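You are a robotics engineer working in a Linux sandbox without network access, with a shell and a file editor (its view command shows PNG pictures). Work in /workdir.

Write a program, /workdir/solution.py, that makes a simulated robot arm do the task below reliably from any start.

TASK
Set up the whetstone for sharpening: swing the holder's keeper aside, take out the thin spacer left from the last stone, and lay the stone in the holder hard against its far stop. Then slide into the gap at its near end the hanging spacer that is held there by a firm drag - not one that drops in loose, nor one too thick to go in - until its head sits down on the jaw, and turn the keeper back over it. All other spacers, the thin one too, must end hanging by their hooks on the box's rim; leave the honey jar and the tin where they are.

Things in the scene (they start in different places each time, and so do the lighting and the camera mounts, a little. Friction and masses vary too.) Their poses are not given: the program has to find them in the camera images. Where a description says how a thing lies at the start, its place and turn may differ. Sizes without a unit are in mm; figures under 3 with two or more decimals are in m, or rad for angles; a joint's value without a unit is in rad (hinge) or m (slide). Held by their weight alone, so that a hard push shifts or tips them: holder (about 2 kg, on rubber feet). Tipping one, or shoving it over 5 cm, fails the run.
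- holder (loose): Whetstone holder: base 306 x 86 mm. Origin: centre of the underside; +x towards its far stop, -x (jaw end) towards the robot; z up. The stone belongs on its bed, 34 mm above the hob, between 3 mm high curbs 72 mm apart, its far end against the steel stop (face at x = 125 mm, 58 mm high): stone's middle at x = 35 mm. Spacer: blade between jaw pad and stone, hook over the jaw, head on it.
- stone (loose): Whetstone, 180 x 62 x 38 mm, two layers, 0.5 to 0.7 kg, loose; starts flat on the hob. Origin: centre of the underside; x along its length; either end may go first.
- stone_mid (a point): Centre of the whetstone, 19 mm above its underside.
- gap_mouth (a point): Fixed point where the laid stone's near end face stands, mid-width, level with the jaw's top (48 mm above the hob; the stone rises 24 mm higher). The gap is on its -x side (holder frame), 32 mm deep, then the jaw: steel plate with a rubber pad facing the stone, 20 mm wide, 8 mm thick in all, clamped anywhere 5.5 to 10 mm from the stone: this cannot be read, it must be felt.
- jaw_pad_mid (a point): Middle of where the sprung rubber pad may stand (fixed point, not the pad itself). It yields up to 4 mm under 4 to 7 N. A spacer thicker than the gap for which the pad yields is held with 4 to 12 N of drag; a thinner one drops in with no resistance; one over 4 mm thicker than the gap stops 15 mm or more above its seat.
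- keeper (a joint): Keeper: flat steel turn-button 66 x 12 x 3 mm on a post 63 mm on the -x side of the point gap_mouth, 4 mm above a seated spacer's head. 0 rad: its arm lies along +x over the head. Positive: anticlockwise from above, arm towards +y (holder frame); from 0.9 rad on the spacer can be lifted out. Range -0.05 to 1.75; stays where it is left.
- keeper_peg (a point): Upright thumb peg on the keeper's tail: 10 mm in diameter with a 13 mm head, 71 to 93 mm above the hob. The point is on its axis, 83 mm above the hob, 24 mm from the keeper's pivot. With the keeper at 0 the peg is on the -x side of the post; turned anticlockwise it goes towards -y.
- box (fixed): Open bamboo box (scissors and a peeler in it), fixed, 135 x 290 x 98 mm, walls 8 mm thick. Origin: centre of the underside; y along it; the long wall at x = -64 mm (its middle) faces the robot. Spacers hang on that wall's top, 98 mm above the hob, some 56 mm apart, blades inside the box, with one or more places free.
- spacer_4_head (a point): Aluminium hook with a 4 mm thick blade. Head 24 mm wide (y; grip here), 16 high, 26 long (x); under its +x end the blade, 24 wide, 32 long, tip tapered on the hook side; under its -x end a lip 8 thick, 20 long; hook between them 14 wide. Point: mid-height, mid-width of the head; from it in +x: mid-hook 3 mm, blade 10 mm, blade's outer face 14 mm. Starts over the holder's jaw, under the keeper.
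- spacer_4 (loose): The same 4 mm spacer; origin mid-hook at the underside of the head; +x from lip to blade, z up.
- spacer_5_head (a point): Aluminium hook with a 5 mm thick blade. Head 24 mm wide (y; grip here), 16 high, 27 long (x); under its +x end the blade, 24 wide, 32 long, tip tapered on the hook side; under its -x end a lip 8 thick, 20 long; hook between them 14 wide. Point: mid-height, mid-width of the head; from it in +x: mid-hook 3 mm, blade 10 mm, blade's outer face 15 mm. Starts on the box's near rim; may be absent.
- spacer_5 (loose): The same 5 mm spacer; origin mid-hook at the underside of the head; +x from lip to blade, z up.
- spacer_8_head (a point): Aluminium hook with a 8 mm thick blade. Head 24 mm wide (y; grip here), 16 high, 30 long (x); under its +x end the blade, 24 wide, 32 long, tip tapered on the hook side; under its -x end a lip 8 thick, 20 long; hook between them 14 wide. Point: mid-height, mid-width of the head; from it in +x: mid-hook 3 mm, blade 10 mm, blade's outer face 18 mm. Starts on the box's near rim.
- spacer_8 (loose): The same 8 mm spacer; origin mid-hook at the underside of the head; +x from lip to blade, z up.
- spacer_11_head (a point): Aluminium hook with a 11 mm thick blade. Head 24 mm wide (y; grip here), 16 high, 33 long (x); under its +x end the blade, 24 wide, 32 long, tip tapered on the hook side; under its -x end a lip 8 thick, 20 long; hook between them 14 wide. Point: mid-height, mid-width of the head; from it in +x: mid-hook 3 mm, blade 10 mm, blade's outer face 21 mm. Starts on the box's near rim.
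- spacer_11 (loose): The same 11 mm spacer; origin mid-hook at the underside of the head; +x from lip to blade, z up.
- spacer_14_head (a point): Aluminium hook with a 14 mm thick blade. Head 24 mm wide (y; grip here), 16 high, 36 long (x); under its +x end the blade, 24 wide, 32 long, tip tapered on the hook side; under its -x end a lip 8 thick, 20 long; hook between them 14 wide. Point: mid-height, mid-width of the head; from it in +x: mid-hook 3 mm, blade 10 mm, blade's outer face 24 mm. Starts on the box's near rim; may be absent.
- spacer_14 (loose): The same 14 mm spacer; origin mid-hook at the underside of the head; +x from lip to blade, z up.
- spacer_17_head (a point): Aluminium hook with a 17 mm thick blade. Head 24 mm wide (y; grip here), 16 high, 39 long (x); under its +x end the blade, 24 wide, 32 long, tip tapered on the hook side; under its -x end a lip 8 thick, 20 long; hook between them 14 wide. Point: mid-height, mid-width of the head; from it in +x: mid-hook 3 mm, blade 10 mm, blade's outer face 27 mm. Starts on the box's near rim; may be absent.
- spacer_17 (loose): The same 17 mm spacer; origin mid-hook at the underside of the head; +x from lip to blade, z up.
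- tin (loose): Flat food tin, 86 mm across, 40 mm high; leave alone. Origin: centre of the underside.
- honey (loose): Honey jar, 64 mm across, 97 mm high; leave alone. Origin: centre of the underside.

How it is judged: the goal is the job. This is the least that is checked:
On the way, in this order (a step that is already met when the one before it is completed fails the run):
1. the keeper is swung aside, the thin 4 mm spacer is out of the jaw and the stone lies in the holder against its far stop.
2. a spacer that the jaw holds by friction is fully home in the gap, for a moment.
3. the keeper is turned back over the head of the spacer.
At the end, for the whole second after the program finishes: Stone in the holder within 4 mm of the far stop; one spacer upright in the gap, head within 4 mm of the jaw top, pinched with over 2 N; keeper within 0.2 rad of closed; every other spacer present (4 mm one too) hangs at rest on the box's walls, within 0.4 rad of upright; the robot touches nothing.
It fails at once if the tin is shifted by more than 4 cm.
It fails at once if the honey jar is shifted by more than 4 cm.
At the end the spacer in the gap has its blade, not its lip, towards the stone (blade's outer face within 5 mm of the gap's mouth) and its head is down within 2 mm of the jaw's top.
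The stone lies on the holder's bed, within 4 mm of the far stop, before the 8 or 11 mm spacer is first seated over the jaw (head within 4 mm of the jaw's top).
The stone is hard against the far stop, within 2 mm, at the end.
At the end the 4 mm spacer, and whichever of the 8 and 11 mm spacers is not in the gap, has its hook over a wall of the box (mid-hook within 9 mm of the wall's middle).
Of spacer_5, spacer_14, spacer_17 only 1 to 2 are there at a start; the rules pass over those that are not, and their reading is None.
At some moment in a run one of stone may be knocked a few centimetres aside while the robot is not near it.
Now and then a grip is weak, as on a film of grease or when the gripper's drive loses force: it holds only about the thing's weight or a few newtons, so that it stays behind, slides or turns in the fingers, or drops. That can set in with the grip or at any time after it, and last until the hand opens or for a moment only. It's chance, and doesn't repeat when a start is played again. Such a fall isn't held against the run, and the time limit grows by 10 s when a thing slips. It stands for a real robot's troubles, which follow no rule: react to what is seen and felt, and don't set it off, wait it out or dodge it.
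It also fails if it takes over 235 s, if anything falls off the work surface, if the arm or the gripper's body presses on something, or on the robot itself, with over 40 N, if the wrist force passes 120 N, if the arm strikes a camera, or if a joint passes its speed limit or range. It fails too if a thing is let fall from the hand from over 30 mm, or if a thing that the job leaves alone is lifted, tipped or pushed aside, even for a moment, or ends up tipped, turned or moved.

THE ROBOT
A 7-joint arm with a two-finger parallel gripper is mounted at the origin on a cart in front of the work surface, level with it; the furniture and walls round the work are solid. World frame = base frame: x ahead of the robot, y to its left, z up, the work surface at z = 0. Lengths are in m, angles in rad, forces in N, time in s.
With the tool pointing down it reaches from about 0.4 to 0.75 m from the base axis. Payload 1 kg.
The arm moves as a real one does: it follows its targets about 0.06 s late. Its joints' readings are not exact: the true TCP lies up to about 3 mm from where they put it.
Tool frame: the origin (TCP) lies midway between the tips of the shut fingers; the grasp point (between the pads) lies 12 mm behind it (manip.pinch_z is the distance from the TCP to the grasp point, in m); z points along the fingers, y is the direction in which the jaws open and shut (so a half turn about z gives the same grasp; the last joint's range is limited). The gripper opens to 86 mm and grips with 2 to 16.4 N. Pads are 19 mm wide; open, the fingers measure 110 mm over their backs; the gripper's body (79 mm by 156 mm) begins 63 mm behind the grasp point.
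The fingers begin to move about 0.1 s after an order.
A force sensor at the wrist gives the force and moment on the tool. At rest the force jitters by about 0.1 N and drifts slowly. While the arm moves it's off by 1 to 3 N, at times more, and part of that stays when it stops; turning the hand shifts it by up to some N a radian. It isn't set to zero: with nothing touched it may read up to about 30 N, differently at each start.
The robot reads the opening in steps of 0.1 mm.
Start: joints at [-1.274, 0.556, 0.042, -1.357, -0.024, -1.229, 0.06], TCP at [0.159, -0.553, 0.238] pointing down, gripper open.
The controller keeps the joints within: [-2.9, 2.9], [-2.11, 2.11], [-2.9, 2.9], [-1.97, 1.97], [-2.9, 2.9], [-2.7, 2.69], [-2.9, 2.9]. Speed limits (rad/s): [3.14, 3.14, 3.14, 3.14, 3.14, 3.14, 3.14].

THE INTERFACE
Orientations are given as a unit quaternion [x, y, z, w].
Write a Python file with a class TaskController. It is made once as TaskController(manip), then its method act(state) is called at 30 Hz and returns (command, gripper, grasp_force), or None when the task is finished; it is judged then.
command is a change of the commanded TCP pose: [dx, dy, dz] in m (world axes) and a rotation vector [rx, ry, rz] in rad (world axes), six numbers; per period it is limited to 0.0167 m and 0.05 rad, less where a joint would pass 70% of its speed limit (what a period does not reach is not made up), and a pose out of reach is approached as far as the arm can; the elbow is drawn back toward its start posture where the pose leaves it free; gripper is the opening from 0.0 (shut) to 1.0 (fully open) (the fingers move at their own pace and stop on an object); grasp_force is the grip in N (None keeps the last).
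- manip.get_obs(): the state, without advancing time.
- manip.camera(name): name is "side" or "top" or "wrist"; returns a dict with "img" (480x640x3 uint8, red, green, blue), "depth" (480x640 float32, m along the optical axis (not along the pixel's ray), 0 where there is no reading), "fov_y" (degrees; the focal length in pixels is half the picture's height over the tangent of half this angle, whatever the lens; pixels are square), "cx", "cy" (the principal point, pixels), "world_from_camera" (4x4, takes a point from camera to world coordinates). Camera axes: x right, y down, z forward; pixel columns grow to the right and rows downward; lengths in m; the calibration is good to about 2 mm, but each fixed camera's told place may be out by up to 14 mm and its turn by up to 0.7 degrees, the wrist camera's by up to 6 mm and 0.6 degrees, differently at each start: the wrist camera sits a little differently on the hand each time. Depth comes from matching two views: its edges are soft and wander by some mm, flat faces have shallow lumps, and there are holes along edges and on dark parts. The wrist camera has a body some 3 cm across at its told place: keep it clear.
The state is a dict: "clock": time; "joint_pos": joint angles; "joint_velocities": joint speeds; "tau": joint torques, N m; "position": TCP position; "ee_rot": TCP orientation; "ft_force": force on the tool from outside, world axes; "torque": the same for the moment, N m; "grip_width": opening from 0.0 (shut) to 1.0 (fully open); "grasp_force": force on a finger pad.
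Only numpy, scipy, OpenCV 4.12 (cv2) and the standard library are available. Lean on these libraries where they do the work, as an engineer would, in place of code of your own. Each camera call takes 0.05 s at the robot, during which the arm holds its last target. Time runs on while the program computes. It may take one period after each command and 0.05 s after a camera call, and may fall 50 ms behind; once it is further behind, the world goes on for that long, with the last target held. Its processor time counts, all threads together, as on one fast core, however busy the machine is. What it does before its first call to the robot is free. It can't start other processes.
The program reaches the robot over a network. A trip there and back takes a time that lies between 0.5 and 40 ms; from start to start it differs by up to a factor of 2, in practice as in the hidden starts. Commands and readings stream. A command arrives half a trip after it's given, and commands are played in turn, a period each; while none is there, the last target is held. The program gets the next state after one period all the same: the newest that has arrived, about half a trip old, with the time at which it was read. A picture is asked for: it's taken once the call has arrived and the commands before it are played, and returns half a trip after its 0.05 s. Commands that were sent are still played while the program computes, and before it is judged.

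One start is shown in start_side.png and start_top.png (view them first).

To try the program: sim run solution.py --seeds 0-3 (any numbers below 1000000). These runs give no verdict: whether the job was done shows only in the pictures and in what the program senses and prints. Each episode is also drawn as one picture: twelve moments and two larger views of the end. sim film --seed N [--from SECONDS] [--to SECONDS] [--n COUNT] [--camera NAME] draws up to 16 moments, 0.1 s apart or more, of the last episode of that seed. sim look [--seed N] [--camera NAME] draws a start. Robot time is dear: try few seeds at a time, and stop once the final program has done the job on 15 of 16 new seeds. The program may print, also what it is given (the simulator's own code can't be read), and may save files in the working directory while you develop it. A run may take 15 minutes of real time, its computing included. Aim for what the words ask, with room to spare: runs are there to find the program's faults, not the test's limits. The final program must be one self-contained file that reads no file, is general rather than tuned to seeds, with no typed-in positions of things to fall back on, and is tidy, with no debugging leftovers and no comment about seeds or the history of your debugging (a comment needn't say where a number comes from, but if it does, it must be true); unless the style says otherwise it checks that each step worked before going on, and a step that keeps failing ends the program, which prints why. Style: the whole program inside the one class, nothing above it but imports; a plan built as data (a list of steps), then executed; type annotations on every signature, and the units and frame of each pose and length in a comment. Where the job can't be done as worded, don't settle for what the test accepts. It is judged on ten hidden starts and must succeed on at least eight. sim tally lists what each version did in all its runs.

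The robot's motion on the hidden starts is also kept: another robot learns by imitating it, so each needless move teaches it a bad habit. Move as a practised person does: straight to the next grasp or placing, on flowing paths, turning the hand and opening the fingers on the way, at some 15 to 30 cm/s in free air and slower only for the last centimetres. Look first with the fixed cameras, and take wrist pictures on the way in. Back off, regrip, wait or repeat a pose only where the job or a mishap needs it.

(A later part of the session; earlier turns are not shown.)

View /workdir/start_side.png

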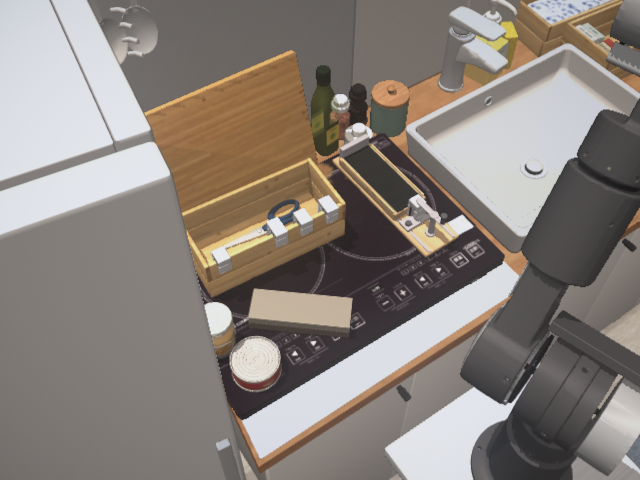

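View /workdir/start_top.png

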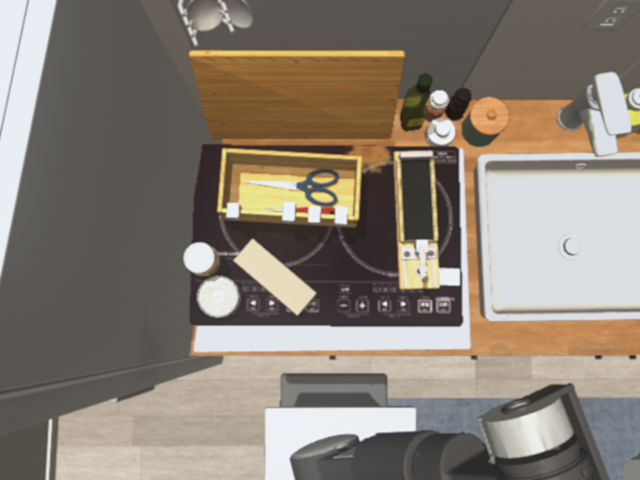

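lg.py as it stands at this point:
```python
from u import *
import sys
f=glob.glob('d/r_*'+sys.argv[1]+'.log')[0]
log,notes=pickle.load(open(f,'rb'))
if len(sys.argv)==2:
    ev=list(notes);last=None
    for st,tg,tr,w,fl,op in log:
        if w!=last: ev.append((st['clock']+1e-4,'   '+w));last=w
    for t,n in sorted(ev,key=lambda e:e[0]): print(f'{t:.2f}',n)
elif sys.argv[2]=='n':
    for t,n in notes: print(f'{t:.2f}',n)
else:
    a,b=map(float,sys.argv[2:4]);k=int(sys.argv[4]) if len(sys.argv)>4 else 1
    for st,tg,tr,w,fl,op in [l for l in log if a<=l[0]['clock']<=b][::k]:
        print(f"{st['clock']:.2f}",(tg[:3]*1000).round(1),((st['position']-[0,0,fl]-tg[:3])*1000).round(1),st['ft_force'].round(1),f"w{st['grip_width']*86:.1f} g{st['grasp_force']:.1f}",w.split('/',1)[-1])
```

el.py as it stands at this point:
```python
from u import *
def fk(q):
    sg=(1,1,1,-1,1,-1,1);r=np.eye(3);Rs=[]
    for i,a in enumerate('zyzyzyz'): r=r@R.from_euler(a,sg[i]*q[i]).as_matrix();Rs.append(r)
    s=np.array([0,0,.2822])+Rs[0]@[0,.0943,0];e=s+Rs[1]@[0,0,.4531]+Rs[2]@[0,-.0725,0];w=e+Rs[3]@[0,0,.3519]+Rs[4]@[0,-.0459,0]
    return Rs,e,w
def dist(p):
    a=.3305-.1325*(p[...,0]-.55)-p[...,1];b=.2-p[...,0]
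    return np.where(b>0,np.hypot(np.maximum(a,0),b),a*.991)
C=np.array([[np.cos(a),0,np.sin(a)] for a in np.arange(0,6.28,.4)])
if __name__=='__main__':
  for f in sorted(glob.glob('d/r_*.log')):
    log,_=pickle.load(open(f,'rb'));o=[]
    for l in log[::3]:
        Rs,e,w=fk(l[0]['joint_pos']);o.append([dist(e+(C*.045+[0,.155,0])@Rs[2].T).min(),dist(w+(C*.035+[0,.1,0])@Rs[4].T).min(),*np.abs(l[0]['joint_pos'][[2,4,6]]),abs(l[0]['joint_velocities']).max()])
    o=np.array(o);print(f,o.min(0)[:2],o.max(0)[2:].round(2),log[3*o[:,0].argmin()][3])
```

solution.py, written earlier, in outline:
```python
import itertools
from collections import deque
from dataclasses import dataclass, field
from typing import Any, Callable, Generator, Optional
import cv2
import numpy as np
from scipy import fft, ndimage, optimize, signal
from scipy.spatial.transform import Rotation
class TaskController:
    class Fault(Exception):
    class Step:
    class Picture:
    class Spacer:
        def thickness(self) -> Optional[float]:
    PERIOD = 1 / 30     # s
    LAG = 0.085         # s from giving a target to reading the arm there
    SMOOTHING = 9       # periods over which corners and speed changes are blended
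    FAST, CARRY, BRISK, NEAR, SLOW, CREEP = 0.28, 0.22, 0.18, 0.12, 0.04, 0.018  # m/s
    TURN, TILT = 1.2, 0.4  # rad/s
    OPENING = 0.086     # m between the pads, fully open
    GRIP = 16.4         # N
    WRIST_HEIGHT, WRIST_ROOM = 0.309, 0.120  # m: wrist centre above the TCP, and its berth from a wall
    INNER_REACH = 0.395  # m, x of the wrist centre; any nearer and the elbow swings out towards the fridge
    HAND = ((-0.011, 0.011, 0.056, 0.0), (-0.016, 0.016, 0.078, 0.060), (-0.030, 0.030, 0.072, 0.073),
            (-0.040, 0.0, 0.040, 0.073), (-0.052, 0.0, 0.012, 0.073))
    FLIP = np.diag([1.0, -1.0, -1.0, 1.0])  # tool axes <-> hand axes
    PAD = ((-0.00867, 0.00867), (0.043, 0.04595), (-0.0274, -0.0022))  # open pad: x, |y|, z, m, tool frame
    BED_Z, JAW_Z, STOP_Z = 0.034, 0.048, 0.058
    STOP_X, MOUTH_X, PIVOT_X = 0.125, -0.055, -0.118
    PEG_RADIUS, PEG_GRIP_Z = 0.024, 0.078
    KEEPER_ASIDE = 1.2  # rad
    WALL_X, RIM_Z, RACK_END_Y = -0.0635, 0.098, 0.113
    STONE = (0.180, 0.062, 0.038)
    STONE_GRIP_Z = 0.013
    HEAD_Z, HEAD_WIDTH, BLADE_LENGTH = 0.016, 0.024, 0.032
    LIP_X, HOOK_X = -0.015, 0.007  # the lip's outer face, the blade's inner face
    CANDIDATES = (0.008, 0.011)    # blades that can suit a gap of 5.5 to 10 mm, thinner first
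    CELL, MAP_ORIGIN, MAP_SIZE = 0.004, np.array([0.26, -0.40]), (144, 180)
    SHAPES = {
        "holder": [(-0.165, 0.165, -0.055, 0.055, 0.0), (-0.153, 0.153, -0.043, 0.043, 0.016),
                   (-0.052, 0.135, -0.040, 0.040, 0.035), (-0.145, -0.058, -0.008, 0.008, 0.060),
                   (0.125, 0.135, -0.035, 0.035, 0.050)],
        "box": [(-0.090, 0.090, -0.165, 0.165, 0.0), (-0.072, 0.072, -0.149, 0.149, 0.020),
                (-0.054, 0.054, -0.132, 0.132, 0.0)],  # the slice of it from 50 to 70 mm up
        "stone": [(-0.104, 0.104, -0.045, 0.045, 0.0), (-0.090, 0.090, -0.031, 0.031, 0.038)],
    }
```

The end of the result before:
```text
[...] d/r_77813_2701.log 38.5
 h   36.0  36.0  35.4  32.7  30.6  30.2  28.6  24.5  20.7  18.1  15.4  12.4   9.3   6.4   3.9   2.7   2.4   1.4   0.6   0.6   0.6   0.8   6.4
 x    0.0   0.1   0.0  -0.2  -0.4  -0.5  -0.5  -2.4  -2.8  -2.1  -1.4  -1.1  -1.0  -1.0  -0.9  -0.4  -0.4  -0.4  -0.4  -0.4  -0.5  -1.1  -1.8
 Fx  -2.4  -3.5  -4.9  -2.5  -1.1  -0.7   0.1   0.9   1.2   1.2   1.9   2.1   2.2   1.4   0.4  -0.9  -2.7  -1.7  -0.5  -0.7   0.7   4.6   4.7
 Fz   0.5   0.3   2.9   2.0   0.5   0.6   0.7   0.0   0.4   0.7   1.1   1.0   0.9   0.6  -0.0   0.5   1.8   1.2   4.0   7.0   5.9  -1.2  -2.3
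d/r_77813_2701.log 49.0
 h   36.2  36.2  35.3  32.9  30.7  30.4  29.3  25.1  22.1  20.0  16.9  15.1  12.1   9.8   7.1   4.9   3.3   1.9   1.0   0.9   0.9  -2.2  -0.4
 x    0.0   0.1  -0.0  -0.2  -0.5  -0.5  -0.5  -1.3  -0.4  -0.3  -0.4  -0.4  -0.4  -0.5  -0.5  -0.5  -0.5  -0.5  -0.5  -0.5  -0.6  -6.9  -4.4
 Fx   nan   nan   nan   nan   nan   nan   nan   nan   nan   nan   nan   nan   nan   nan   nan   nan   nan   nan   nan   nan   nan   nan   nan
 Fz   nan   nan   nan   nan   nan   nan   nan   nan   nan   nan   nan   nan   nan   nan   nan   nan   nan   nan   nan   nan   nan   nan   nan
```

```bash
cd /workdir; python3 lg.py 2719 17.6 19.6 3; python3 lg.py 2658 42 43.9 3; cat > ik.py <<'E'
from el import *
q0=np.array([-1.274,0.556,0.042,-1.357,-0.024,-1.229,0.06]);SG=np.array((1,1,1,-1,1,-1,1))
def rz(a): c,s=np.cos(a),np.sin(a);return np.array([[c,-s,0],[s,c,0],[0,0,1]])
def ry(a): c,s=np.cos(a),np.sin(a);return np.array([[c,0,s],[0,1,0],[-s,0,c]])
OFF=[(0,0,.2822),(0,.0943,0),(0,0,.4531),(0,-.0725,0),(0,0,.3519),(0,-.0459,0),(0,0,.3092)]
def FJ(q):
    r=np.eye(3);p=np.zeros(3);ax=[];ps=[];Rs=[]
    for i in range(7):
        p=p+r@OFF[i];ax.append(r[:,2 if i%2==0 else 1]*SG[i]);ps.append(p);r=r@(rz if i%2==0 else ry)(SG[i]*q[i]);Rs.append(r)
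    ax=np.array(ax);J=np.vstack([np.cross(ax,p-np.array(ps)).T,ax.T])
    return p,r@np.diag([-1,1,-1.]),J,min(dist(ps[3]+(C*.045+[0,.155,0])@Rs[2].T).min(),9)
def step(q,p,Rt,k,W):
    for it in range(2):
        a,b,J,_=FJ(q);e=np.r_[p-a,R.from_matrix(Rt@b.T).as_rotvec()];pull=k*W*(q0-q)*(it==0)
        Jp=J.T@np.linalg.inv(J@J.T+1e-5*np.eye(6));dq=Jp@e+pull-Jp@(J@pull)
        if q[3]+dq[3]<-1.96:
            d=-1.96-q[3];f=[0,1,2,4,5,6];dq[3]=d;Jf=J[:,f];dq[f]=Jf.T@np.linalg.solve(Jf@Jf.T+1e-4*np.eye(6),e-J[:,3]*d)
        q=q+dq
    return q
if __name__=='__main__':
  from solution import TaskController as TC
  for i in(2659,2701):
    log,_=pickle.load(open(glob.glob(f'd/r_*{i}.log')[0],'rb'));log=log[:520]
    Q=np.array([l[0]['joint_pos'] for l in log]);H=[tool(l[0])@TC.FLIP for l in log]
    for W in([1]*7,[1,0,1,0,0,0,0],[0,0,1,0,0,0,0],[0,0,1,0,1,0,0],[1,1,1,1,1,1,0],[0,1,1,1,1,1,0]):
      o=[]
      for k in(.005,.01,.02,.04,.08):
        q=Q[0];E=[]
        for h,qq in zip(H,Q): q=step(q,h[:3,3],h[:3,:3],k,np.array(W));E.append(q[2]-qq[2])
        o.append(np.sqrt(np.mean(np.square(E))))
      print(i,W,np.array(o))
E
OMP_NUM_THREADS=1 python3 ik.py; python3 - <<'E'
from el import *
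log,notes=pickle.load(open(glob.glob(f'd/r_*2659.log')[0],'rb'))
for l in log[-70::7]:
    Rs,e,w=fk(l[0]['joint_pos']);print(round(l[0]['clock'],1),l[1],l[0]['joint_pos'].round(2),w,dist(e+(C*.045+[0,.155,0])@Rs[2].T).min().round(3),l[3][-25:])
E
```

```text
17.67 [ 556.6 -155.2   95.2] [ 1.1 -0.3  2.9] [ 8.6 -3.9 -4. ] w62.2 g16.4 carry_stone/go
17.77 [ 557.  -155.4   90. ] [-0.7  3.4  6.5] [ 4.3 -0.5 -2.8] w62.2 g16.4 lower_stone/feel
17.87 [ 557.2 -155.4   81.4] [3.  2.3 9.6] [ 6.5 -1.5 -4.3] w62.2 g16.4 lower_stone/feel
17.97 [ 557.3 -155.4   75. ] [ 5.6 -1.8  8.3] [ 8.3 -3.1 -3.2] w62.2 g16.4 lower_stone/feel
18.07 [ 557.3 -155.4   70.9] [ 0.7 -1.3  3.1] [ 5.  -3.  -4.9] w62.2 g16.4 lower_stone/feel
18.17 [ 557.3 -155.4   66.9] [-0.7 -0.4  2.3] [ 5.4 -1.8 -4. ] w62.2 g16.4 lower_stone/feel
18.27 [ 557.3 -155.4   62.8] [ 1.1 -0.8  3.4] [ 6.7 -2.3 -3.5] w62.2 g16.4 lower_stone/feel
18.37 [ 557.3 -155.4   58.8] [-0.  -0.5  3. ] [ 6.3 -1.7 -4.3] w62.2 g16.4 lower_stone/feel
18.47 [ 557.3 -155.4   54.8] [-0.6 -0.1  2.6] [ 6.2 -2.2 -3.9] w62.2 g16.4 lower_stone/feel
18.57 [ 557.3 -155.4   51.3] [-0.2 -0.1  2.1] [ 6.2 -1.5 -4. ] w62.2 g16.4 lower_stone/feel
18.67 [ 557.3 -155.4   49.7] [-0.3 -0.  -0. ] [ 6.3 -1.8 -3.8] w62.2 g16.4 lower_stone/feel
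18.77 [ 557.3 -155.4   49.4] [-0.7  0.1 -1.9] [ 5.9 -1.9 -4.2] w62.2 g16.4 lower_stone/feel
18.87 [ 557.5 -155.4   49.4] [-0.8  0.  -2.1] [ 4.8 -0.4  2.4] w62.2 g16.4 push_stone_home/feel
18.97 [ 558.5 -155.4   49.4] [-1.9  0.  -2.1] [3.8 0.4 6.3] w62.2 g16.4 push_stone_home/feel
19.07 [ 560.2 -155.4   49.4] [-3.5  0.  -2.1] [ 3.5 -0.2  2.8] w62.2 g16.4 push_stone_home/feel
19.17 [ 557.1 -154.4   49.4] [ 0.4 -1.2 -2.1] [ 4.4 -1.  -0.7] w62.2 g16.4 push_stone_home
19.27 [ 557.4 -154.5   49.4] [ 0.2 -0.5 -1.3] [ 7.  -2.4 -3.9] w62.2 g16.4 release
19.37 [ 557.4 -154.5   49.4] [-0.2  0.7 -1.1] [ 6.6 -1.3 -0.3] w62.5 g0.3 release
19.47 [ 557.4 -154.5   50.7] [ 1.9 -1.5  1. ] [ 6.1 -2.1  1.8] w74.9 g0.0 go
19.57 [ 557.4 -154.5   60.1] [ 1.2 -1.  -8.6] [ 6.6 -2.1  0.9] w81.2 g0.0 go
42.00 [ 562.9 -164.    47.5] [-0.6 -0.2 -1.2] [-4.9  3.7 -2.3] w62.2 g16.4 lay_stone/take_stone/close
42.10 [ 562.9 -164.    48.1] [-0.6 -0.2 -1.8] [-4.3  4.3 -1.7] w62.2 g16.4 lay_stone/lower_stone/go
42.20 [ 562.7 -164.1   49.5] [-0.3 -0.1 -3.2] [-4.3  4.4 -1.7] w62.2 g16.4 lay_stone/lower_stone/settle
42.30 [ 562.  -164.4   50.1] [ 0.3  0.  -3.8] [-3.3  3.8 -3.4] w62.2 g16.4 lay_stone/lower_stone/settle
42.40 [ 561.6 -164.5   49.8] [-0.7 -1.1 -3.4] [-2.3  1.1 -9.7] w62.2 g16.4 lay_stone/lower_stone/settle
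42.50 [ 561.6 -164.5   49.8] [-4.  -1.  -2.6] [ -3.9   0.8 -11.1] w62.2 g16.4 lay_stone/push_stone_home/feel
42.60 [ 562.1 -164.6   49.8] [-4.4 -0.9 -1. ] [ -4.9   0.  -11.6] w62.2 g16.4 lay_stone/push_stone_home/feel
42.70 [ 562.5 -165.1   49.7] [-3.2  1.2  1.3] [ -5.5   3.2 -10.2] w62.2 g16.4 lay_stone/push_stone_home
42.80 [ 565.  -164.3   48.9] [-2.6  3.6  2.5] [ -3.4   3.9 -10.3] w62.2 g16.4 lay_stone/push_stone_home
42.90 [ 566.8 -163.3   47.4] [-6.   1.   3.8] [ -6.3   2.9 -11.1] w62.2 g16.4 lay_stone/push_stone_home
43.00 [ 567.  -163.2   45.6] [-2.9  0.4  7.3] [-8.2  2.9 -9.3] w62.2 g16.4 lay_stone/push_stone_home
43.10 [ 565.9 -162.3   43.8] [-1.9 -0.6  6.3] [-8.   3.4 -8.9] w62.2 g16.4 lay_stone/push_stone_home
43.20 [ 564.  -161.6   42. ] [ 0.2 -1.4  7.2] [-11.    3.9  -3.9] w62.2 g16.4 lay_stone/push_stone_home
43.30 [ 562.2 -161.    41.7] [ 1.9 -2.   7.3] [-12.5   3.8   4.5] w62.2 g16.4 lay_stone/push_stone_home
43.40 [ 558.6 -160.5   41.7] [ 5.6 -2.5  7.1] [-12.7   2.8  10.8] w62.2 g16.4 lay_stone/push_stone_home
43.50 [ 558.6 -160.5   41.7] [ 5.6 -2.6  6.9] [-9.5  1.3  8.8] w62.3 g16.5 lay_stone/release
43.60 [ 558.6 -160.5   41.7] [ 7.7 -2.4  4.9] [-5.7  1.3 -3.3] w66.2 g0.0 lay_stone/release
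43.70 [ 558.6 -160.5   44.9] [6.7 0.9 1.6] [-5.3  3.1 -2.6] w79.0 g0.0 lay_stone/go
43.80 [ 558.6 -160.5   58. ] [  1.2   2.3 -12.8] [-5.1  3.  -5. ] w81.6 g0.0 lay_stone/go
43.90 [ 559.3 -160.7   79.9] [ -5.1   1.9 -23.9] [-4.7  2.6 -5.2] w82.0 g0.0 lay_stone/approach/go
2659 [1, 1, 1, 1, 1, 1, 1] [0.1395 0.2416 0.3369 0.3889 0.4071]
2659 [1, 0, 1, 0, 0, 0, 0] [0.1097 0.2286 0.3703 0.4661 0.5043]
2659 [0, 0, 1, 0, 0, 0, 0] [0.0617 0.0457 0.0963 0.1498 0.189 ]
2659 [0, 0, 1, 0, 1, 0, 0] [0.0457 0.0853 0.1381 0.1817 0.2046]
2659 [1, 1, 1, 1, 1, 1, 0] [0.1067 0.2084 0.3182 0.3979 0.4338]
2659 [0, 1, 1, 1, 1, 1, 0] [0.0494 0.0455 0.0882 0.1211 0.1439]
2701 [1, 1, 1, 1, 1, 1, 1] [0.185  0.2365 0.2941 0.3378 0.363 ]
2701 [1, 0, 1, 0, 0, 0, 0] [0.1893 0.2633 0.3425 0.4218 0.4728]
2701 [0, 0, 1, 0, 0, 0, 0] [0.0764 0.0691 0.0628 0.0732 0.1099]
2701 [0, 0, 1, 0, 1, 0, 0] [0.0711 0.0649 0.0717 0.1014 0.1377]
2701 [1, 1, 1, 1, 1, 1, 0] [0.158  0.2118 0.2762 0.3356 0.3734]
2701 [0, 1, 1, 1, 1, 1, 0] [0.0538 0.035  0.033  0.068  0.1138]
12.1 [ 0.4644  0.0425  0.1586  0.833   0.0004 -0.    ] [ 0.14  0.46  0.01 -1.79 -0.01 -0.89 -0.54] [0.4744 0.0479 0.4666] 0.163 _stone/arc_to/approach/go
12.3 [ 0.4442  0.0284  0.1626  1.117   0.0002 -0.    ] [ 0.09  0.41  0.05 -1.86 -0.02 -0.87 -0.83] [0.4544 0.0337 0.4707] 0.177 _stone/arc_to/approach/go
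12.7 [ 0.4327  0.0204  0.1648  1.2779  0.0018 -0.0013] [ 0.05  0.36  0.07 -1.92 -0.03 -0.86 -1.13] [0.4346 0.021  0.4755] 0.189 lay_stone/take_stone/go
12.9 [ 0.4341  0.0222  0.1592  1.2697  0.0542 -0.0371] [ 0.09  0.36  0.03 -1.93 -0.05 -0.84 -1.12] [0.43   0.0262 0.4744] 0.183 lay_stone/take_stone/go
13.1 [ 0.4363  0.0249  0.1511  1.2552  0.13   -0.0889] [ 0.23  0.39 -0.06 -1.94 -0.12 -0.79 -1.  ] [0.4237 0.0566 0.4646] 0.161 lay_stone/take_stone/go
13.4 [ 0.4384  0.0276  0.1429  1.2408  0.2058 -0.1408] [ 0.37  0.44 -0.15 -1.95 -0.2  -0.75 -0.88] [0.4186 0.0863 0.4517] 0.135 lay_stone/take_stone/go
13.6 [ 0.4406  0.0303  0.1348  1.2263  0.2816 -0.1927] [ 0.5   0.5  -0.24 -1.95 -0.27 -0.72 -0.76] [0.4142 0.1155 0.4362] 0.11 lay_stone/take_stone/go
13.8 [ 0.4428  0.033   0.1267  1.2119  0.3574 -0.2445] [ 0.61  0.56 -0.31 -1.95 -0.34 -0.71 -0.65] [0.4103 0.1438 0.4183] 0.086 lay_stone/take_stone/go
14.1 [ 0.4447  0.0354  0.1162  1.1992  0.4241 -0.2902] [ 0.7   0.63 -0.36 -1.95 -0.4  -0.7  -0.54] [0.4059 0.1703 0.3972] 0.067 lay_stone/take_stone/go
14.3 [ 0.4449  0.0357  0.0906  1.1974  0.4332 -0.2964] [ 0.74  0.7  -0.39 -1.95 -0.42 -0.66 -0.49] [0.4057 0.1833 0.3719] 0.048 lay_stone/take_stone/go
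```

```bash
cd /workdir && wc -l solution.py && sed -n 1,420p solution.py
```

```bash
cd /workdir && sed -n 420,800p solution.py
```

```bash
cd /workdir && sed -n 800,1200p solution.py
```

```text
1182 solution.py
import itertools
from collections import deque
from dataclasses import dataclass, field
from typing import Any, Callable, Generator, Optional

import cv2
import numpy as np
from scipy import fft, ndimage, optimize, signal
from scipy.spatial.transform import Rotation


class TaskController:
    """Sets a whetstone up in its holder and wedges it with the spacer that fits.

    Lengths are in m, angles in rad, forces in N, times in s.  A "frame" is a 4x4
    matrix from a thing's own axes to the world (base axes, z = 0 on the hob).  The
    hand frame has its origin at the TCP, x towards the wrist camera, y along the
    jaws' travel and z up the fingers.  A "pose" is a hand frame written as
    [x, y, z, yaw, pitch, roll] in the world.
    """

    Motion = Generator[tuple, None, Any]  # yields one robot command per period

    class Fault(Exception):
        """A step did not work; it may be tried again."""

    @dataclass
    class Step:
        name: str
        run: Callable
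        args: tuple = ()
        tries: int = 4

    @dataclass
    class Picture:
        image: np.ndarray   # RGB
        points: np.ndarray  # per pixel, m, world; NaN where there is no depth
        camera: np.ndarray  # frame of the camera
        focal: float        # px
        centre: np.ndarray  # px
        hand: Optional[np.ndarray] = None  # hand frame when a wrist picture was taken

    @dataclass(eq=False)
    class Spacer:
        frame: np.ndarray  # origin mid-hook under the head, +x from lip to blade
        place: str         # "rim", "jaw", "hand" or "lost"
        thin: bool = False  # the one left from the last stone
        readings: list = field(default_factory=list)  # measured blade thicknesses, m

        @property
        def thickness(self) -> Optional[float]:
            """Blade thickness, m, or None while it has not been seen close up."""
            if self.thin or not self.readings:
                return 0.004 if self.thin else None
            sizes = np.array([0.005, 0.008, 0.011, 0.014, 0.017])
            return float(sizes[np.abs(sizes - np.median(self.readings)).argmin()])

    # Robot.
    PERIOD = 1 / 30     # s
    LAG = 0.085         # s from giving a target to reading the arm there
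    SMOOTHING = 9       # periods over which corners and speed changes are blended
    FAST, CARRY, BRISK, NEAR, SLOW, CREEP = 0.28, 0.22, 0.18, 0.12, 0.04, 0.018  # m/s
    TURN, TILT = 1.2, 0.4  # rad/s
    OPENING = 0.086     # m between the pads, fully open
    GRIP = 16.4         # N
    WRIST_HEIGHT, WRIST_ROOM = 0.309, 0.120  # m: wrist centre above the TCP, and its berth from a wall
    INNER_REACH = 0.395  # m, x of the wrist centre; any nearer and the elbow swings out towards the fridge
    # The open hand as blocks (x0, x1, half width, underside), m, hand frame: fingers, their slides, body, plug.
    HAND = ((-0.011, 0.011, 0.056, 0.0), (-0.016, 0.016, 0.078, 0.060), (-0.030, 0.030, 0.072, 0.073),
            (-0.040, 0.0, 0.040, 0.073), (-0.052, 0.0, 0.012, 0.073))
    FLIP = np.diag([1.0, -1.0, -1.0, 1.0])  # tool axes <-> hand axes
    PAD = ((-0.00867, 0.00867), (0.043, 0.04595), (-0.0274, -0.0022))  # open pad: x, |y|, z, m, tool frame

    # Holder, m, holder frame.
    BED_Z, JAW_Z, STOP_Z = 0.034, 0.048, 0.058
    STOP_X, MOUTH_X, PIVOT_X = 0.125, -0.055, -0.118
    PEG_RADIUS, PEG_GRIP_Z = 0.024, 0.078
    KEEPER_ASIDE = 1.2  # rad
    # Box, m, box frame.
    WALL_X, RIM_Z, RACK_END_Y = -0.0635, 0.098, 0.113
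    # Stone, m, stone frame.
    STONE = (0.180, 0.062, 0.038)
    STONE_GRIP_Z = 0.013
    # Spacers, m, spacer frame.
    HEAD_Z, HEAD_WIDTH, BLADE_LENGTH = 0.016, 0.024, 0.032
    LIP_X, HOOK_X = -0.015, 0.007  # the lip's outer face, the blade's inner face
    CANDIDATES = (0.008, 0.011)    # blades that can suit a gap of 5.5 to 10 mm, thinner first

    # Height map of the work area: m per cell, first cell's corner (m, world), cells.
    CELL, MAP_ORIGIN, MAP_SIZE = 0.004, np.array([0.26, -0.40]), (144, 180)
    # Things seen from above, as patches (x0, x1, y0, y1, height), m, each in its own frame.
    SHAPES = {
        "holder": [(-0.165, 0.165, -0.055, 0.055, 0.0), (-0.153, 0.153, -0.043, 0.043, 0.016),
                   (-0.052, 0.135, -0.040, 0.040, 0.035), (-0.145, -0.058, -0.008, 0.008, 0.060),
                   (0.125, 0.135, -0.035, 0.035, 0.050)],
        "box": [(-0.090, 0.090, -0.165, 0.165, 0.0), (-0.072, 0.072, -0.149, 0.149, 0.020),
                (-0.054, 0.054, -0.132, 0.132, 0.0)],  # the slice of it from 50 to 70 mm up
        "stone": [(-0.104, 0.104, -0.045, 0.045, 0.0), (-0.090, 0.090, -0.031, 0.031, 0.038)],
    }
    # Level edges (x0, y0, x1, y1, z), m, own frame, with the outside on their right.
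    HOLDER_BASE = [(-0.153, 0.040, -0.153, 0.010, 0.0145), (-0.153, -0.010, -0.153, -0.040, 0.0145),
                   (-0.150, -0.043, -0.092, -0.043, 0.0145), (-0.092, 0.043, -0.150, 0.043, 0.0145)]
    HOLDER_BED = [(-0.045, -0.040, 0.120, -0.040, 0.036), (0.120, 0.040, -0.045, 0.040, 0.036),
                  (-0.052, 0.036, -0.052, 0.016, 0.035), (-0.052, -0.016, -0.052, -0.036, 0.035)]
    HOLDER_MAT = [(-0.045, -0.0324, 0.120, -0.0324, 0.0345), (0.120, 0.0324, -0.045, 0.0324, 0.0345),
                  (-0.052, 0.030, -0.052, 0.016, 0.0345), (-0.052, -0.016, -0.052, -0.030, 0.0345)]
    BOX_RIM = [(-0.0675, 0.140, -0.0675, -0.140, 0.098), (-0.062, -0.145, 0.060, -0.145, 0.098),
               (0.060, 0.145, -0.062, 0.145, 0.098)]
    BOX_RIM_IN_DEPTH = [(-0.0655, 0.140, -0.0655, -0.140, 0.098), (-0.062, -0.144, 0.060, -0.144, 0.098),
                        (0.060, 0.144, -0.062, 0.144, 0.098)]  # depth blurs a thin wall narrower
    STOP_BACK = (0.1368, -0.012, 0.1368, 0.012, 0.058)
    STONE_TOP = [(-0.087, -0.031, 0.087, -0.031, 0.038), (0.090, -0.028, 0.090, 0.028, 0.038),
                 (0.087, 0.031, -0.087, 0.031, 0.038), (-0.090, 0.028, -0.090, -0.028, 0.038)]

    def __init__(self, manip: Any) -> None:
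        cv2.setNumThreads(1)
        self.manip = manip
        self.plan = [
            self.Step("look over the hob", self._survey),
            self.Step("swing the keeper aside", self._turn_keeper, (self.KEEPER_ASIDE,)),
            self.Step("hang the thin spacer on the box", self._clear_jaw),
            self.Step("lay the stone against the stop", self._lay_stone, tries=6),
            self.Step("fit the spacer that drags", self._fit_spacer, tries=6),
            self.Step("turn the keeper back", self._turn_keeper, (0.0,)),
            self.Step("come to rest", self._settle),
        ]
        self.templates = {
            "holder": self._make_templates("holder", np.arange(-0.6, 0.61, 0.05)),
            "box": self._make_templates("box", np.arange(-0.4, 0.41, 0.04)),
            "stone": self._make_templates("stone", np.arange(0.0, np.pi, 0.08)),
        }
        # What is known of the scene: frames in the world.
        self.holder = self.box = self.stone = np.eye(4)
        self.fridge = np.eye(4)  # on the tall wall left of the hob, +y into it
        self.keeper = 0.0  # rad
        self.stone_place = "loose"  # "loose", "hand" or "laid"
        self.spacers: list = []
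        self.loose: set = set()  # blade thicknesses (m) that dropped in without drag
        self.told_mount = self.mount = np.eye(4)  # wrist camera in the hand frame: told, calibrated
        self.floor = 0.0   # height of the hob by the arm's own readings, m
        # Motion.
        self.state: dict = {}
        self.goal = np.zeros(6)  # pose that runs along the straight legs of the path
        self.trail: deque = deque(maxlen=self.SMOOTHING)  # its latest values, blended into the target
        self.targets: deque = deque(maxlen=12)  # latest [time, target pose]
        self.forces: deque = deque(maxlen=24)   # latest wrist forces, world axes
        self.trim = np.zeros(6)  # added to the target to cancel the arm's steady error
        self.sent = np.eye(4)    # hand frame commanded so far
        self.opening, self.squeeze = self.OPENING, self.GRIP
        self.held_width: Optional[float] = None  # m, while something is being carried
        self.held = np.eye(4)    # frame of the carried thing in the hand frame
        self.program = self._execute()

    def act(self, state: dict) -> Optional[tuple]:
        self.state = state
        self.forces.append(np.array(state["ft_force"]))
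        return next(self.program, None)

    def _execute(self) -> Motion:
        """Carry out the plan, repeating a step that fails a limited number of times."""
        self.sent = self._hand()
        self._halt(self._pose(self.sent))
        for step in self.plan:
            for attempt in range(1, step.tries + 1):
                try:
                    if attempt > 1:
                        yield from self._recover()
                    yield from step.run(*step.args)
                    break
                except self.Fault as fault:
                    self._halt(self._pose(self._hand()))
                    print(f"{self.state['clock']:.1f} s: '{step.name}', try {attempt}: {fault}")
            else:
                print(f"Giving up: could not {step.name}.")
                return
        print(f"Done after {self.state['clock']:.1f} s.")

    # ------------------------------------------------------------------ steps

    def _survey(self) -> Motion:
        """Calibrate the wrist camera, find everything roughly from above, and the holder exactly."""
        self._calibrate_wrist(self.manip.camera("wrist"))
        points = self._points_from_above()
        heights = self._height_map(points)
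        self.holder, self.stone = self._match(heights, "holder"), self._match(heights, "stone")
        self.box = self._match(np.clip(heights - 0.050, 0.0, 0.020), "box")
        self.fridge = self._wall_beside_box(points)
        thin = self.Spacer(self.holder @ self._frame(self.MOUTH_X - 0.012, 0, self.JAW_Z), "jaw", thin=True)
        self.spacers = [thin] + [self.Spacer(self._on_rim(y), "rim") for y in self._rack_from_above(heights)]
        rough = self.holder
        yield from self._approach(self.holder @ self._frame(-0.095, 0, 0.185), self.FAST)
        picture = self._snap()
        self.mount = np.linalg.inv(picture.hand) @ picture.camera  # keeps the tilt that levelled the hob
        self._see_holder(picture, reach=0.040)
        # The top camera's error, now known at the holder, is much the same for the rest.
        shift = self._frame(*(self.holder - rough)[:2, 3])
        self.box, self.stone, self.fridge = shift @ self.box, shift @ self.stone, shift @ self.fridge
        for spacer in self.spacers:
            spacer.frame = shift @ spacer.frame

    def _turn_keeper(self, angle: float) -> Motion:
        """Pinch the thumb peg and lead it round the pivot to `angle`, rad."""
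        self.opening = 0.034
        yield from self._approach(self._frame(z=0.040) @ self._at_peg(self.keeper), self.BRISK)
        picture = self._snap()
        self._see_holder(picture)
        self._see_keeper(picture)
        yield from self._go(self._frame(z=0.022) @ self._at_peg(self.keeper), self.NEAR)
        if (yield from self._feel(self._at_peg(self.keeper), 2 * self.SLOW, 6.0)):
            raise self.Fault("the fingers met something beside the peg")
        yield from self._close(0.008, 0.016, force=4.0)
        yield from self._swing(angle)
        yield from self._release(0.040)
        yield from self._go(self._frame(z=0.038) @ self._at_peg(self.keeper), self.BRISK)
        yield from self._approach(self.holder @ self._frame(-0.075, 0, 0.118 if angle else 0.160), self.BRISK)
        picture = self._snap()
        self._see_holder(picture)
        self._see_keeper(picture)
        if abs(self.keeper - angle) > (0.20 if angle else 0.11):
            raise self.Fault(f"the keeper stands at {self.keeper:.2f} rad")
        for spacer in self._spacers_at("jaw") if angle else ():
            self._see_spacer(picture, spacer)

    def _clear_jaw(self) -> Motion:
        """Move whatever spacer is on the jaw to the box."""
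        for spacer in self._spacers_at("jaw"):
            yield from self._take(spacer)
            yield from self._hang(spacer)

    def _lay_stone(self) -> Motion:
        """Pick the stone up, lower it between stop and jaw and slide it home."""
        yield from self._take_stone()
        if not self._on_bed():
            yield from self._carry_stone()
        yield from self._lower_stone()
        yield from self._push_stone_home()
        yield from self._release(0.082)
        self.stone, self.stone_place = self._hand() @ self.held, "laid"
        yield from self._go(self._above(0.045), self.CARRY)
        yield from self._approach(self.holder @ self._frame(0.042, 0, 0.160), self.FAST)
        self._check_stone(self._snap())

    def _fit_spacer(self) -> Motion:
        """Try the likely spacers, thinner first, and leave in the one that is held by drag."""
        if self.stone_place != "laid":
            yield from self._clear_jaw()
            yield from self._lay_stone()
        for thickness in self.CANDIDATES:
            if thickness in self.loose:
                continue
            if all(spacer.thickness != thickness for spacer in self._spacers_at("jaw")):
                yield from self._clear_jaw()
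            spacer = yield from self._find_spacer(thickness)
            yield from self._take(spacer)
            if (yield from self._insert(spacer)):
                return
            self.loose.add(thickness)
            yield from self._lift(spacer)
            yield from self._hang(spacer)
        self.loose.clear()
        raise self.Fault("every spacer tried dropped in loose")

    def _recover(self) -> Motion:
        """After a fault: put down what is in the hand, get clear and fetch what has fallen."""
        if self.held_width is not None:
            if self.stone_place == "hand":
                yield from self._feel(self._above(-self.goal[2]), self.SLOW, 4.0, self._force(3))
            for spacer in self._spacers_at("hand"):
                yield from self._go(self._above(0.050), self.NEAR)
                yield from self._hang(spacer)
        if self.stone_place == "hand":
            x, y, _, yaw, _, _ = self._pose(self._hand() @ self.held)
            self.stone, self.stone_place = self._frame(x, y, 0, yaw), "loose"
        for spacer in self._spacers_at("hand"):
            spacer.place = "lost"
        yield from self._release(max(self.opening, min(self._width() + 0.018, self.OPENING)))
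        yield from self._go(self._frame(*self.goal[:2], max(self.goal[2], 0.160), self.goal[3]), self.BRISK)
        for spacer in self._spacers_at("lost"):
            yield from self._retrieve(spacer)

    # ---------------------------------------------------------------- keeper

    def _at_peg(self, angle: float) -> np.ndarray:
        """Hand frame that pinches the peg with the keeper at `angle`; the hand turns half as far."""
        x, y = self.PIVOT_X - self.PEG_RADIUS * np.cos(angle), -self.PEG_RADIUS * np.sin(angle)
        return self.holder @ self._frame(x, y, self.PEG_GRIP_Z, angle / 2)

    def _swing(self, angle: float) -> Motion:
        """Draw the pinched peg round; the arm is soft, so its target leads along the tangent."""
        sign = np.sign(angle - self.keeper)
        pivot = self.holder @ self._frame(self.PIVOT_X)
        lead = self.keeper
        while sign * (angle - self.keeper) > 0.08:
            lead += sign * self.PERIOD * (1.7 if sign * (angle - lead) > -0.10 else 0.6)
            if sign * (lead - self.keeper) > 1.0:
                raise self.Fault("the keeper does not turn")
            base = self.keeper + sign * min(sign * (lead - self.keeper), 0.3, sign * (angle - self.keeper))
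            self.goal = self._pose(self._at_peg(base) @ self._frame(yaw=base / 2)
                                   @ self._frame(y=(base - lead) * self.PEG_RADIUS, yaw=-base / 2))
            yield from self._tick(pressing="xyz")
            x, y, _ = self._local(pivot, self._hand()[:3, 3])
            self.keeper = float(np.arctan2(-y, -x))
        self._halt(self._pose(self._at_peg(angle)))

    # --------------------------------------------------------------- spacers

    def _spacers_at(self, place: str) -> list:
        return [spacer for spacer in self.spacers if spacer.place == place]

    def _on_rim(self, y: float) -> np.ndarray:
        """Frame of a spacer hanging on the near wall at `y`, m, box frame."""
        return self.box @ self._frame(self.WALL_X, y, self.RIM_Z)

    def _rim_y(self, frame: np.ndarray) -> float:
        """Place of a frame along the box, m, box frame."""
        return float(self._local(self.box, frame[:3, 3])[1])

    def _seated(self, spacer: Spacer) -> bool:
        offset = self._local(self.holder, spacer.frame[:3, 3])
        return abs(offset[2] - self.JAW_Z) < 0.0014 and abs(offset[1]) < 0.008

    def _find_spacer(self, thickness: float) -> Motion:
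        """Return the hanging spacer with this blade, passing over those not yet measured."""
        for _ in range(4):
            hanging = self._spacers_at("rim")
            for spacer in self._spacers_at("jaw") + hanging:
                if spacer.thickness == thickness:
                    return spacer
            unknown = [s for s in hanging if s.thickness is None] or hanging
            if not unknown:
                break
            ys = np.array([self._rim_y(s.frame) for s in unknown])
            y = np.clip(self._rim_y(self._hand()), ys.max() - 0.06, ys.min() + 0.06) if np.ptp(ys) < 0.12 else 0.0
            yield from self._approach(self._frame(z=0.115) @ self._on_rim(y), self.FAST)
            self._see_rack(self._snap())
        raise self.Fault(f"no {thickness * 1000:.0f} mm spacer seen on the rim")

    def _spacer_grip(self, spacer: Spacer) -> np.ndarray:
        """Hand frame on the spacer's head: near the blade, with the fingers clear of the stone."""
        return spacer.frame @ self._frame(self.HOOK_X + spacer.thickness - 0.0135, 0, 0.0022)

    def _take(self, spacer: Spacer) -> Motion:
        """Grip a spacer by its head and lift it off the rim or the jaw."""
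        self.opening = 0.040
        wanted = spacer.thickness
        lookout = self._frame(z=0.062) @ self._spacer_grip(spacer)
        if np.linalg.norm(self.goal[:3] - lookout[:3, 3]) > 0.020:  # else it has just been seen from here
            yield from self._arc_to(lookout, self.FAST)
            picture = self._snap()
            if spacer.place == "rim":
                self._see_box(picture)
            if not self._see_spacer(picture, spacer):
                spacer.place = "lost"
                raise self.Fault("the spacer is not where it was")
            if spacer.thickness != wanted:
                raise self.Fault("from close up this is another spacer")
        yield from self._go(self._frame(z=0.032) @ self._spacer_grip(spacer), self.NEAR)
        yield from self._go(self._frame(z=0.012) @ self._spacer_grip(spacer), self.NEAR)
        if (yield from self._feel(self._spacer_grip(spacer), self.SLOW, 5.0)):
            raise self.Fault("the fingers met something beside the spacer")
        yield from self._close(0.021, 0.028, self.GRIP)
        self.held, self.held_width = self._in_fingers(self._hand(), spacer.frame), self._width()
        yield from self._lift(spacer)

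    def _lift(self, spacer: Spacer) -> Motion:
        """Draw the gripped spacer straight up until its blade is free."""
        rise = 0.062 if spacer.place == "jaw" and self.stone_place == "laid" else 0.042
        spacer.place = "hand"
        yield from self._go(self._above(0.020), 2 * self.SLOW)
        yield from self._go(self._above(rise), self.BRISK)

    def _retrieve(self, spacer: Spacer) -> Motion:
        yield from self._arc_to(self._frame(z=0.075) @ self._spacer_grip(spacer), self.FAST)
        if not self._see_spacer(self._snap(), spacer):
            raise self.Fault("a spacer is lost")
        spacer.place = "rim" if spacer.frame[2, 3] > 0.085 else "jaw"

    def _free_place(self, preferred: float) -> float:
        """The roomy place on the rim nearest to `preferred`; both m, y in the box frame."""
        ys = np.linspace(-self.RACK_END_Y, self.RACK_END_Y, 227)
        room = np.min([np.abs(ys - self._rim_y(s.frame)) for s in self._spacers_at("rim")] + [ys * 0 + 0.054], axis=0)
        ys = ys[room >= min(room.max() - 0.001, 0.052)]
        return float(ys[np.abs(ys - preferred).argmin()])

    def _hang(self, spacer: Spacer) -> Motion:
        """Hook the carried spacer over the box's near wall."""
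        y = self._free_place(self._rim_y(self._hand()))
        over = self._holding(self._on_rim(y) @ self._frame(x=-0.008, z=0.080))
        yield from self._arc_to(over, self.FAST)
        picture = self._snap()
        self._see_rack(picture)
        self._see_held_spacer(picture, spacer)
        # With the blade nearer the wall than the lip, a thick spacer hangs level.
        seat = self._on_rim(self._free_place(y)) @ self._frame(x=-0.0007)
        yield from self._go(self._holding(self._frame(z=0.056) @ seat), self.BRISK)
        yield from self._go(self._holding(self._frame(z=0.040) @ seat), self.NEAR)
        yield from self._feel(self._holding(self._frame(z=0.0005) @ seat), 1.3 * self.SLOW, 3.5)
        if (self._hand() @ self.held)[2, 3] > self.RIM_Z + 0.008:
            raise self.Fault("the hook did not go over the wall")
        yield from self._release(0.040)
        spacer.frame, spacer.place = seat, "rim"
        yield from self._go(self._above(0.045), self.CARRY)

    def _insert(self, spacer: Spacer) -> Motion:
        """Slide the carried spacer down the stone's end; if it drags, seat it and let go.

        Returns False, with the spacer still in the hand, if it dropped in loose.
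        """
        def at(clear: float, height: float) -> np.ndarray:
            """Hand frame with the blade `clear` of the stone and the head `height` over the jaw."""
            x = -self.STONE[0] / 2 - clear - self.HOOK_X - spacer.thickness
            y = self._local(self.stone, (self.holder @ self._frame(self.MOUTH_X))[:3, 3])[1]
            frame = self.stone @ self._frame(x, y)
            return self._holding(self._frame(*frame[:2, 3], self.JAW_Z + height, self._yaw(self.holder)))

        yield from self._arc_to(at(0.004, 0.090), self.FAST)
        picture = self._snap()
        self._see_held_spacer(picture, spacer)
        self._see_holder(picture)
        self._check_stone(picture)
```

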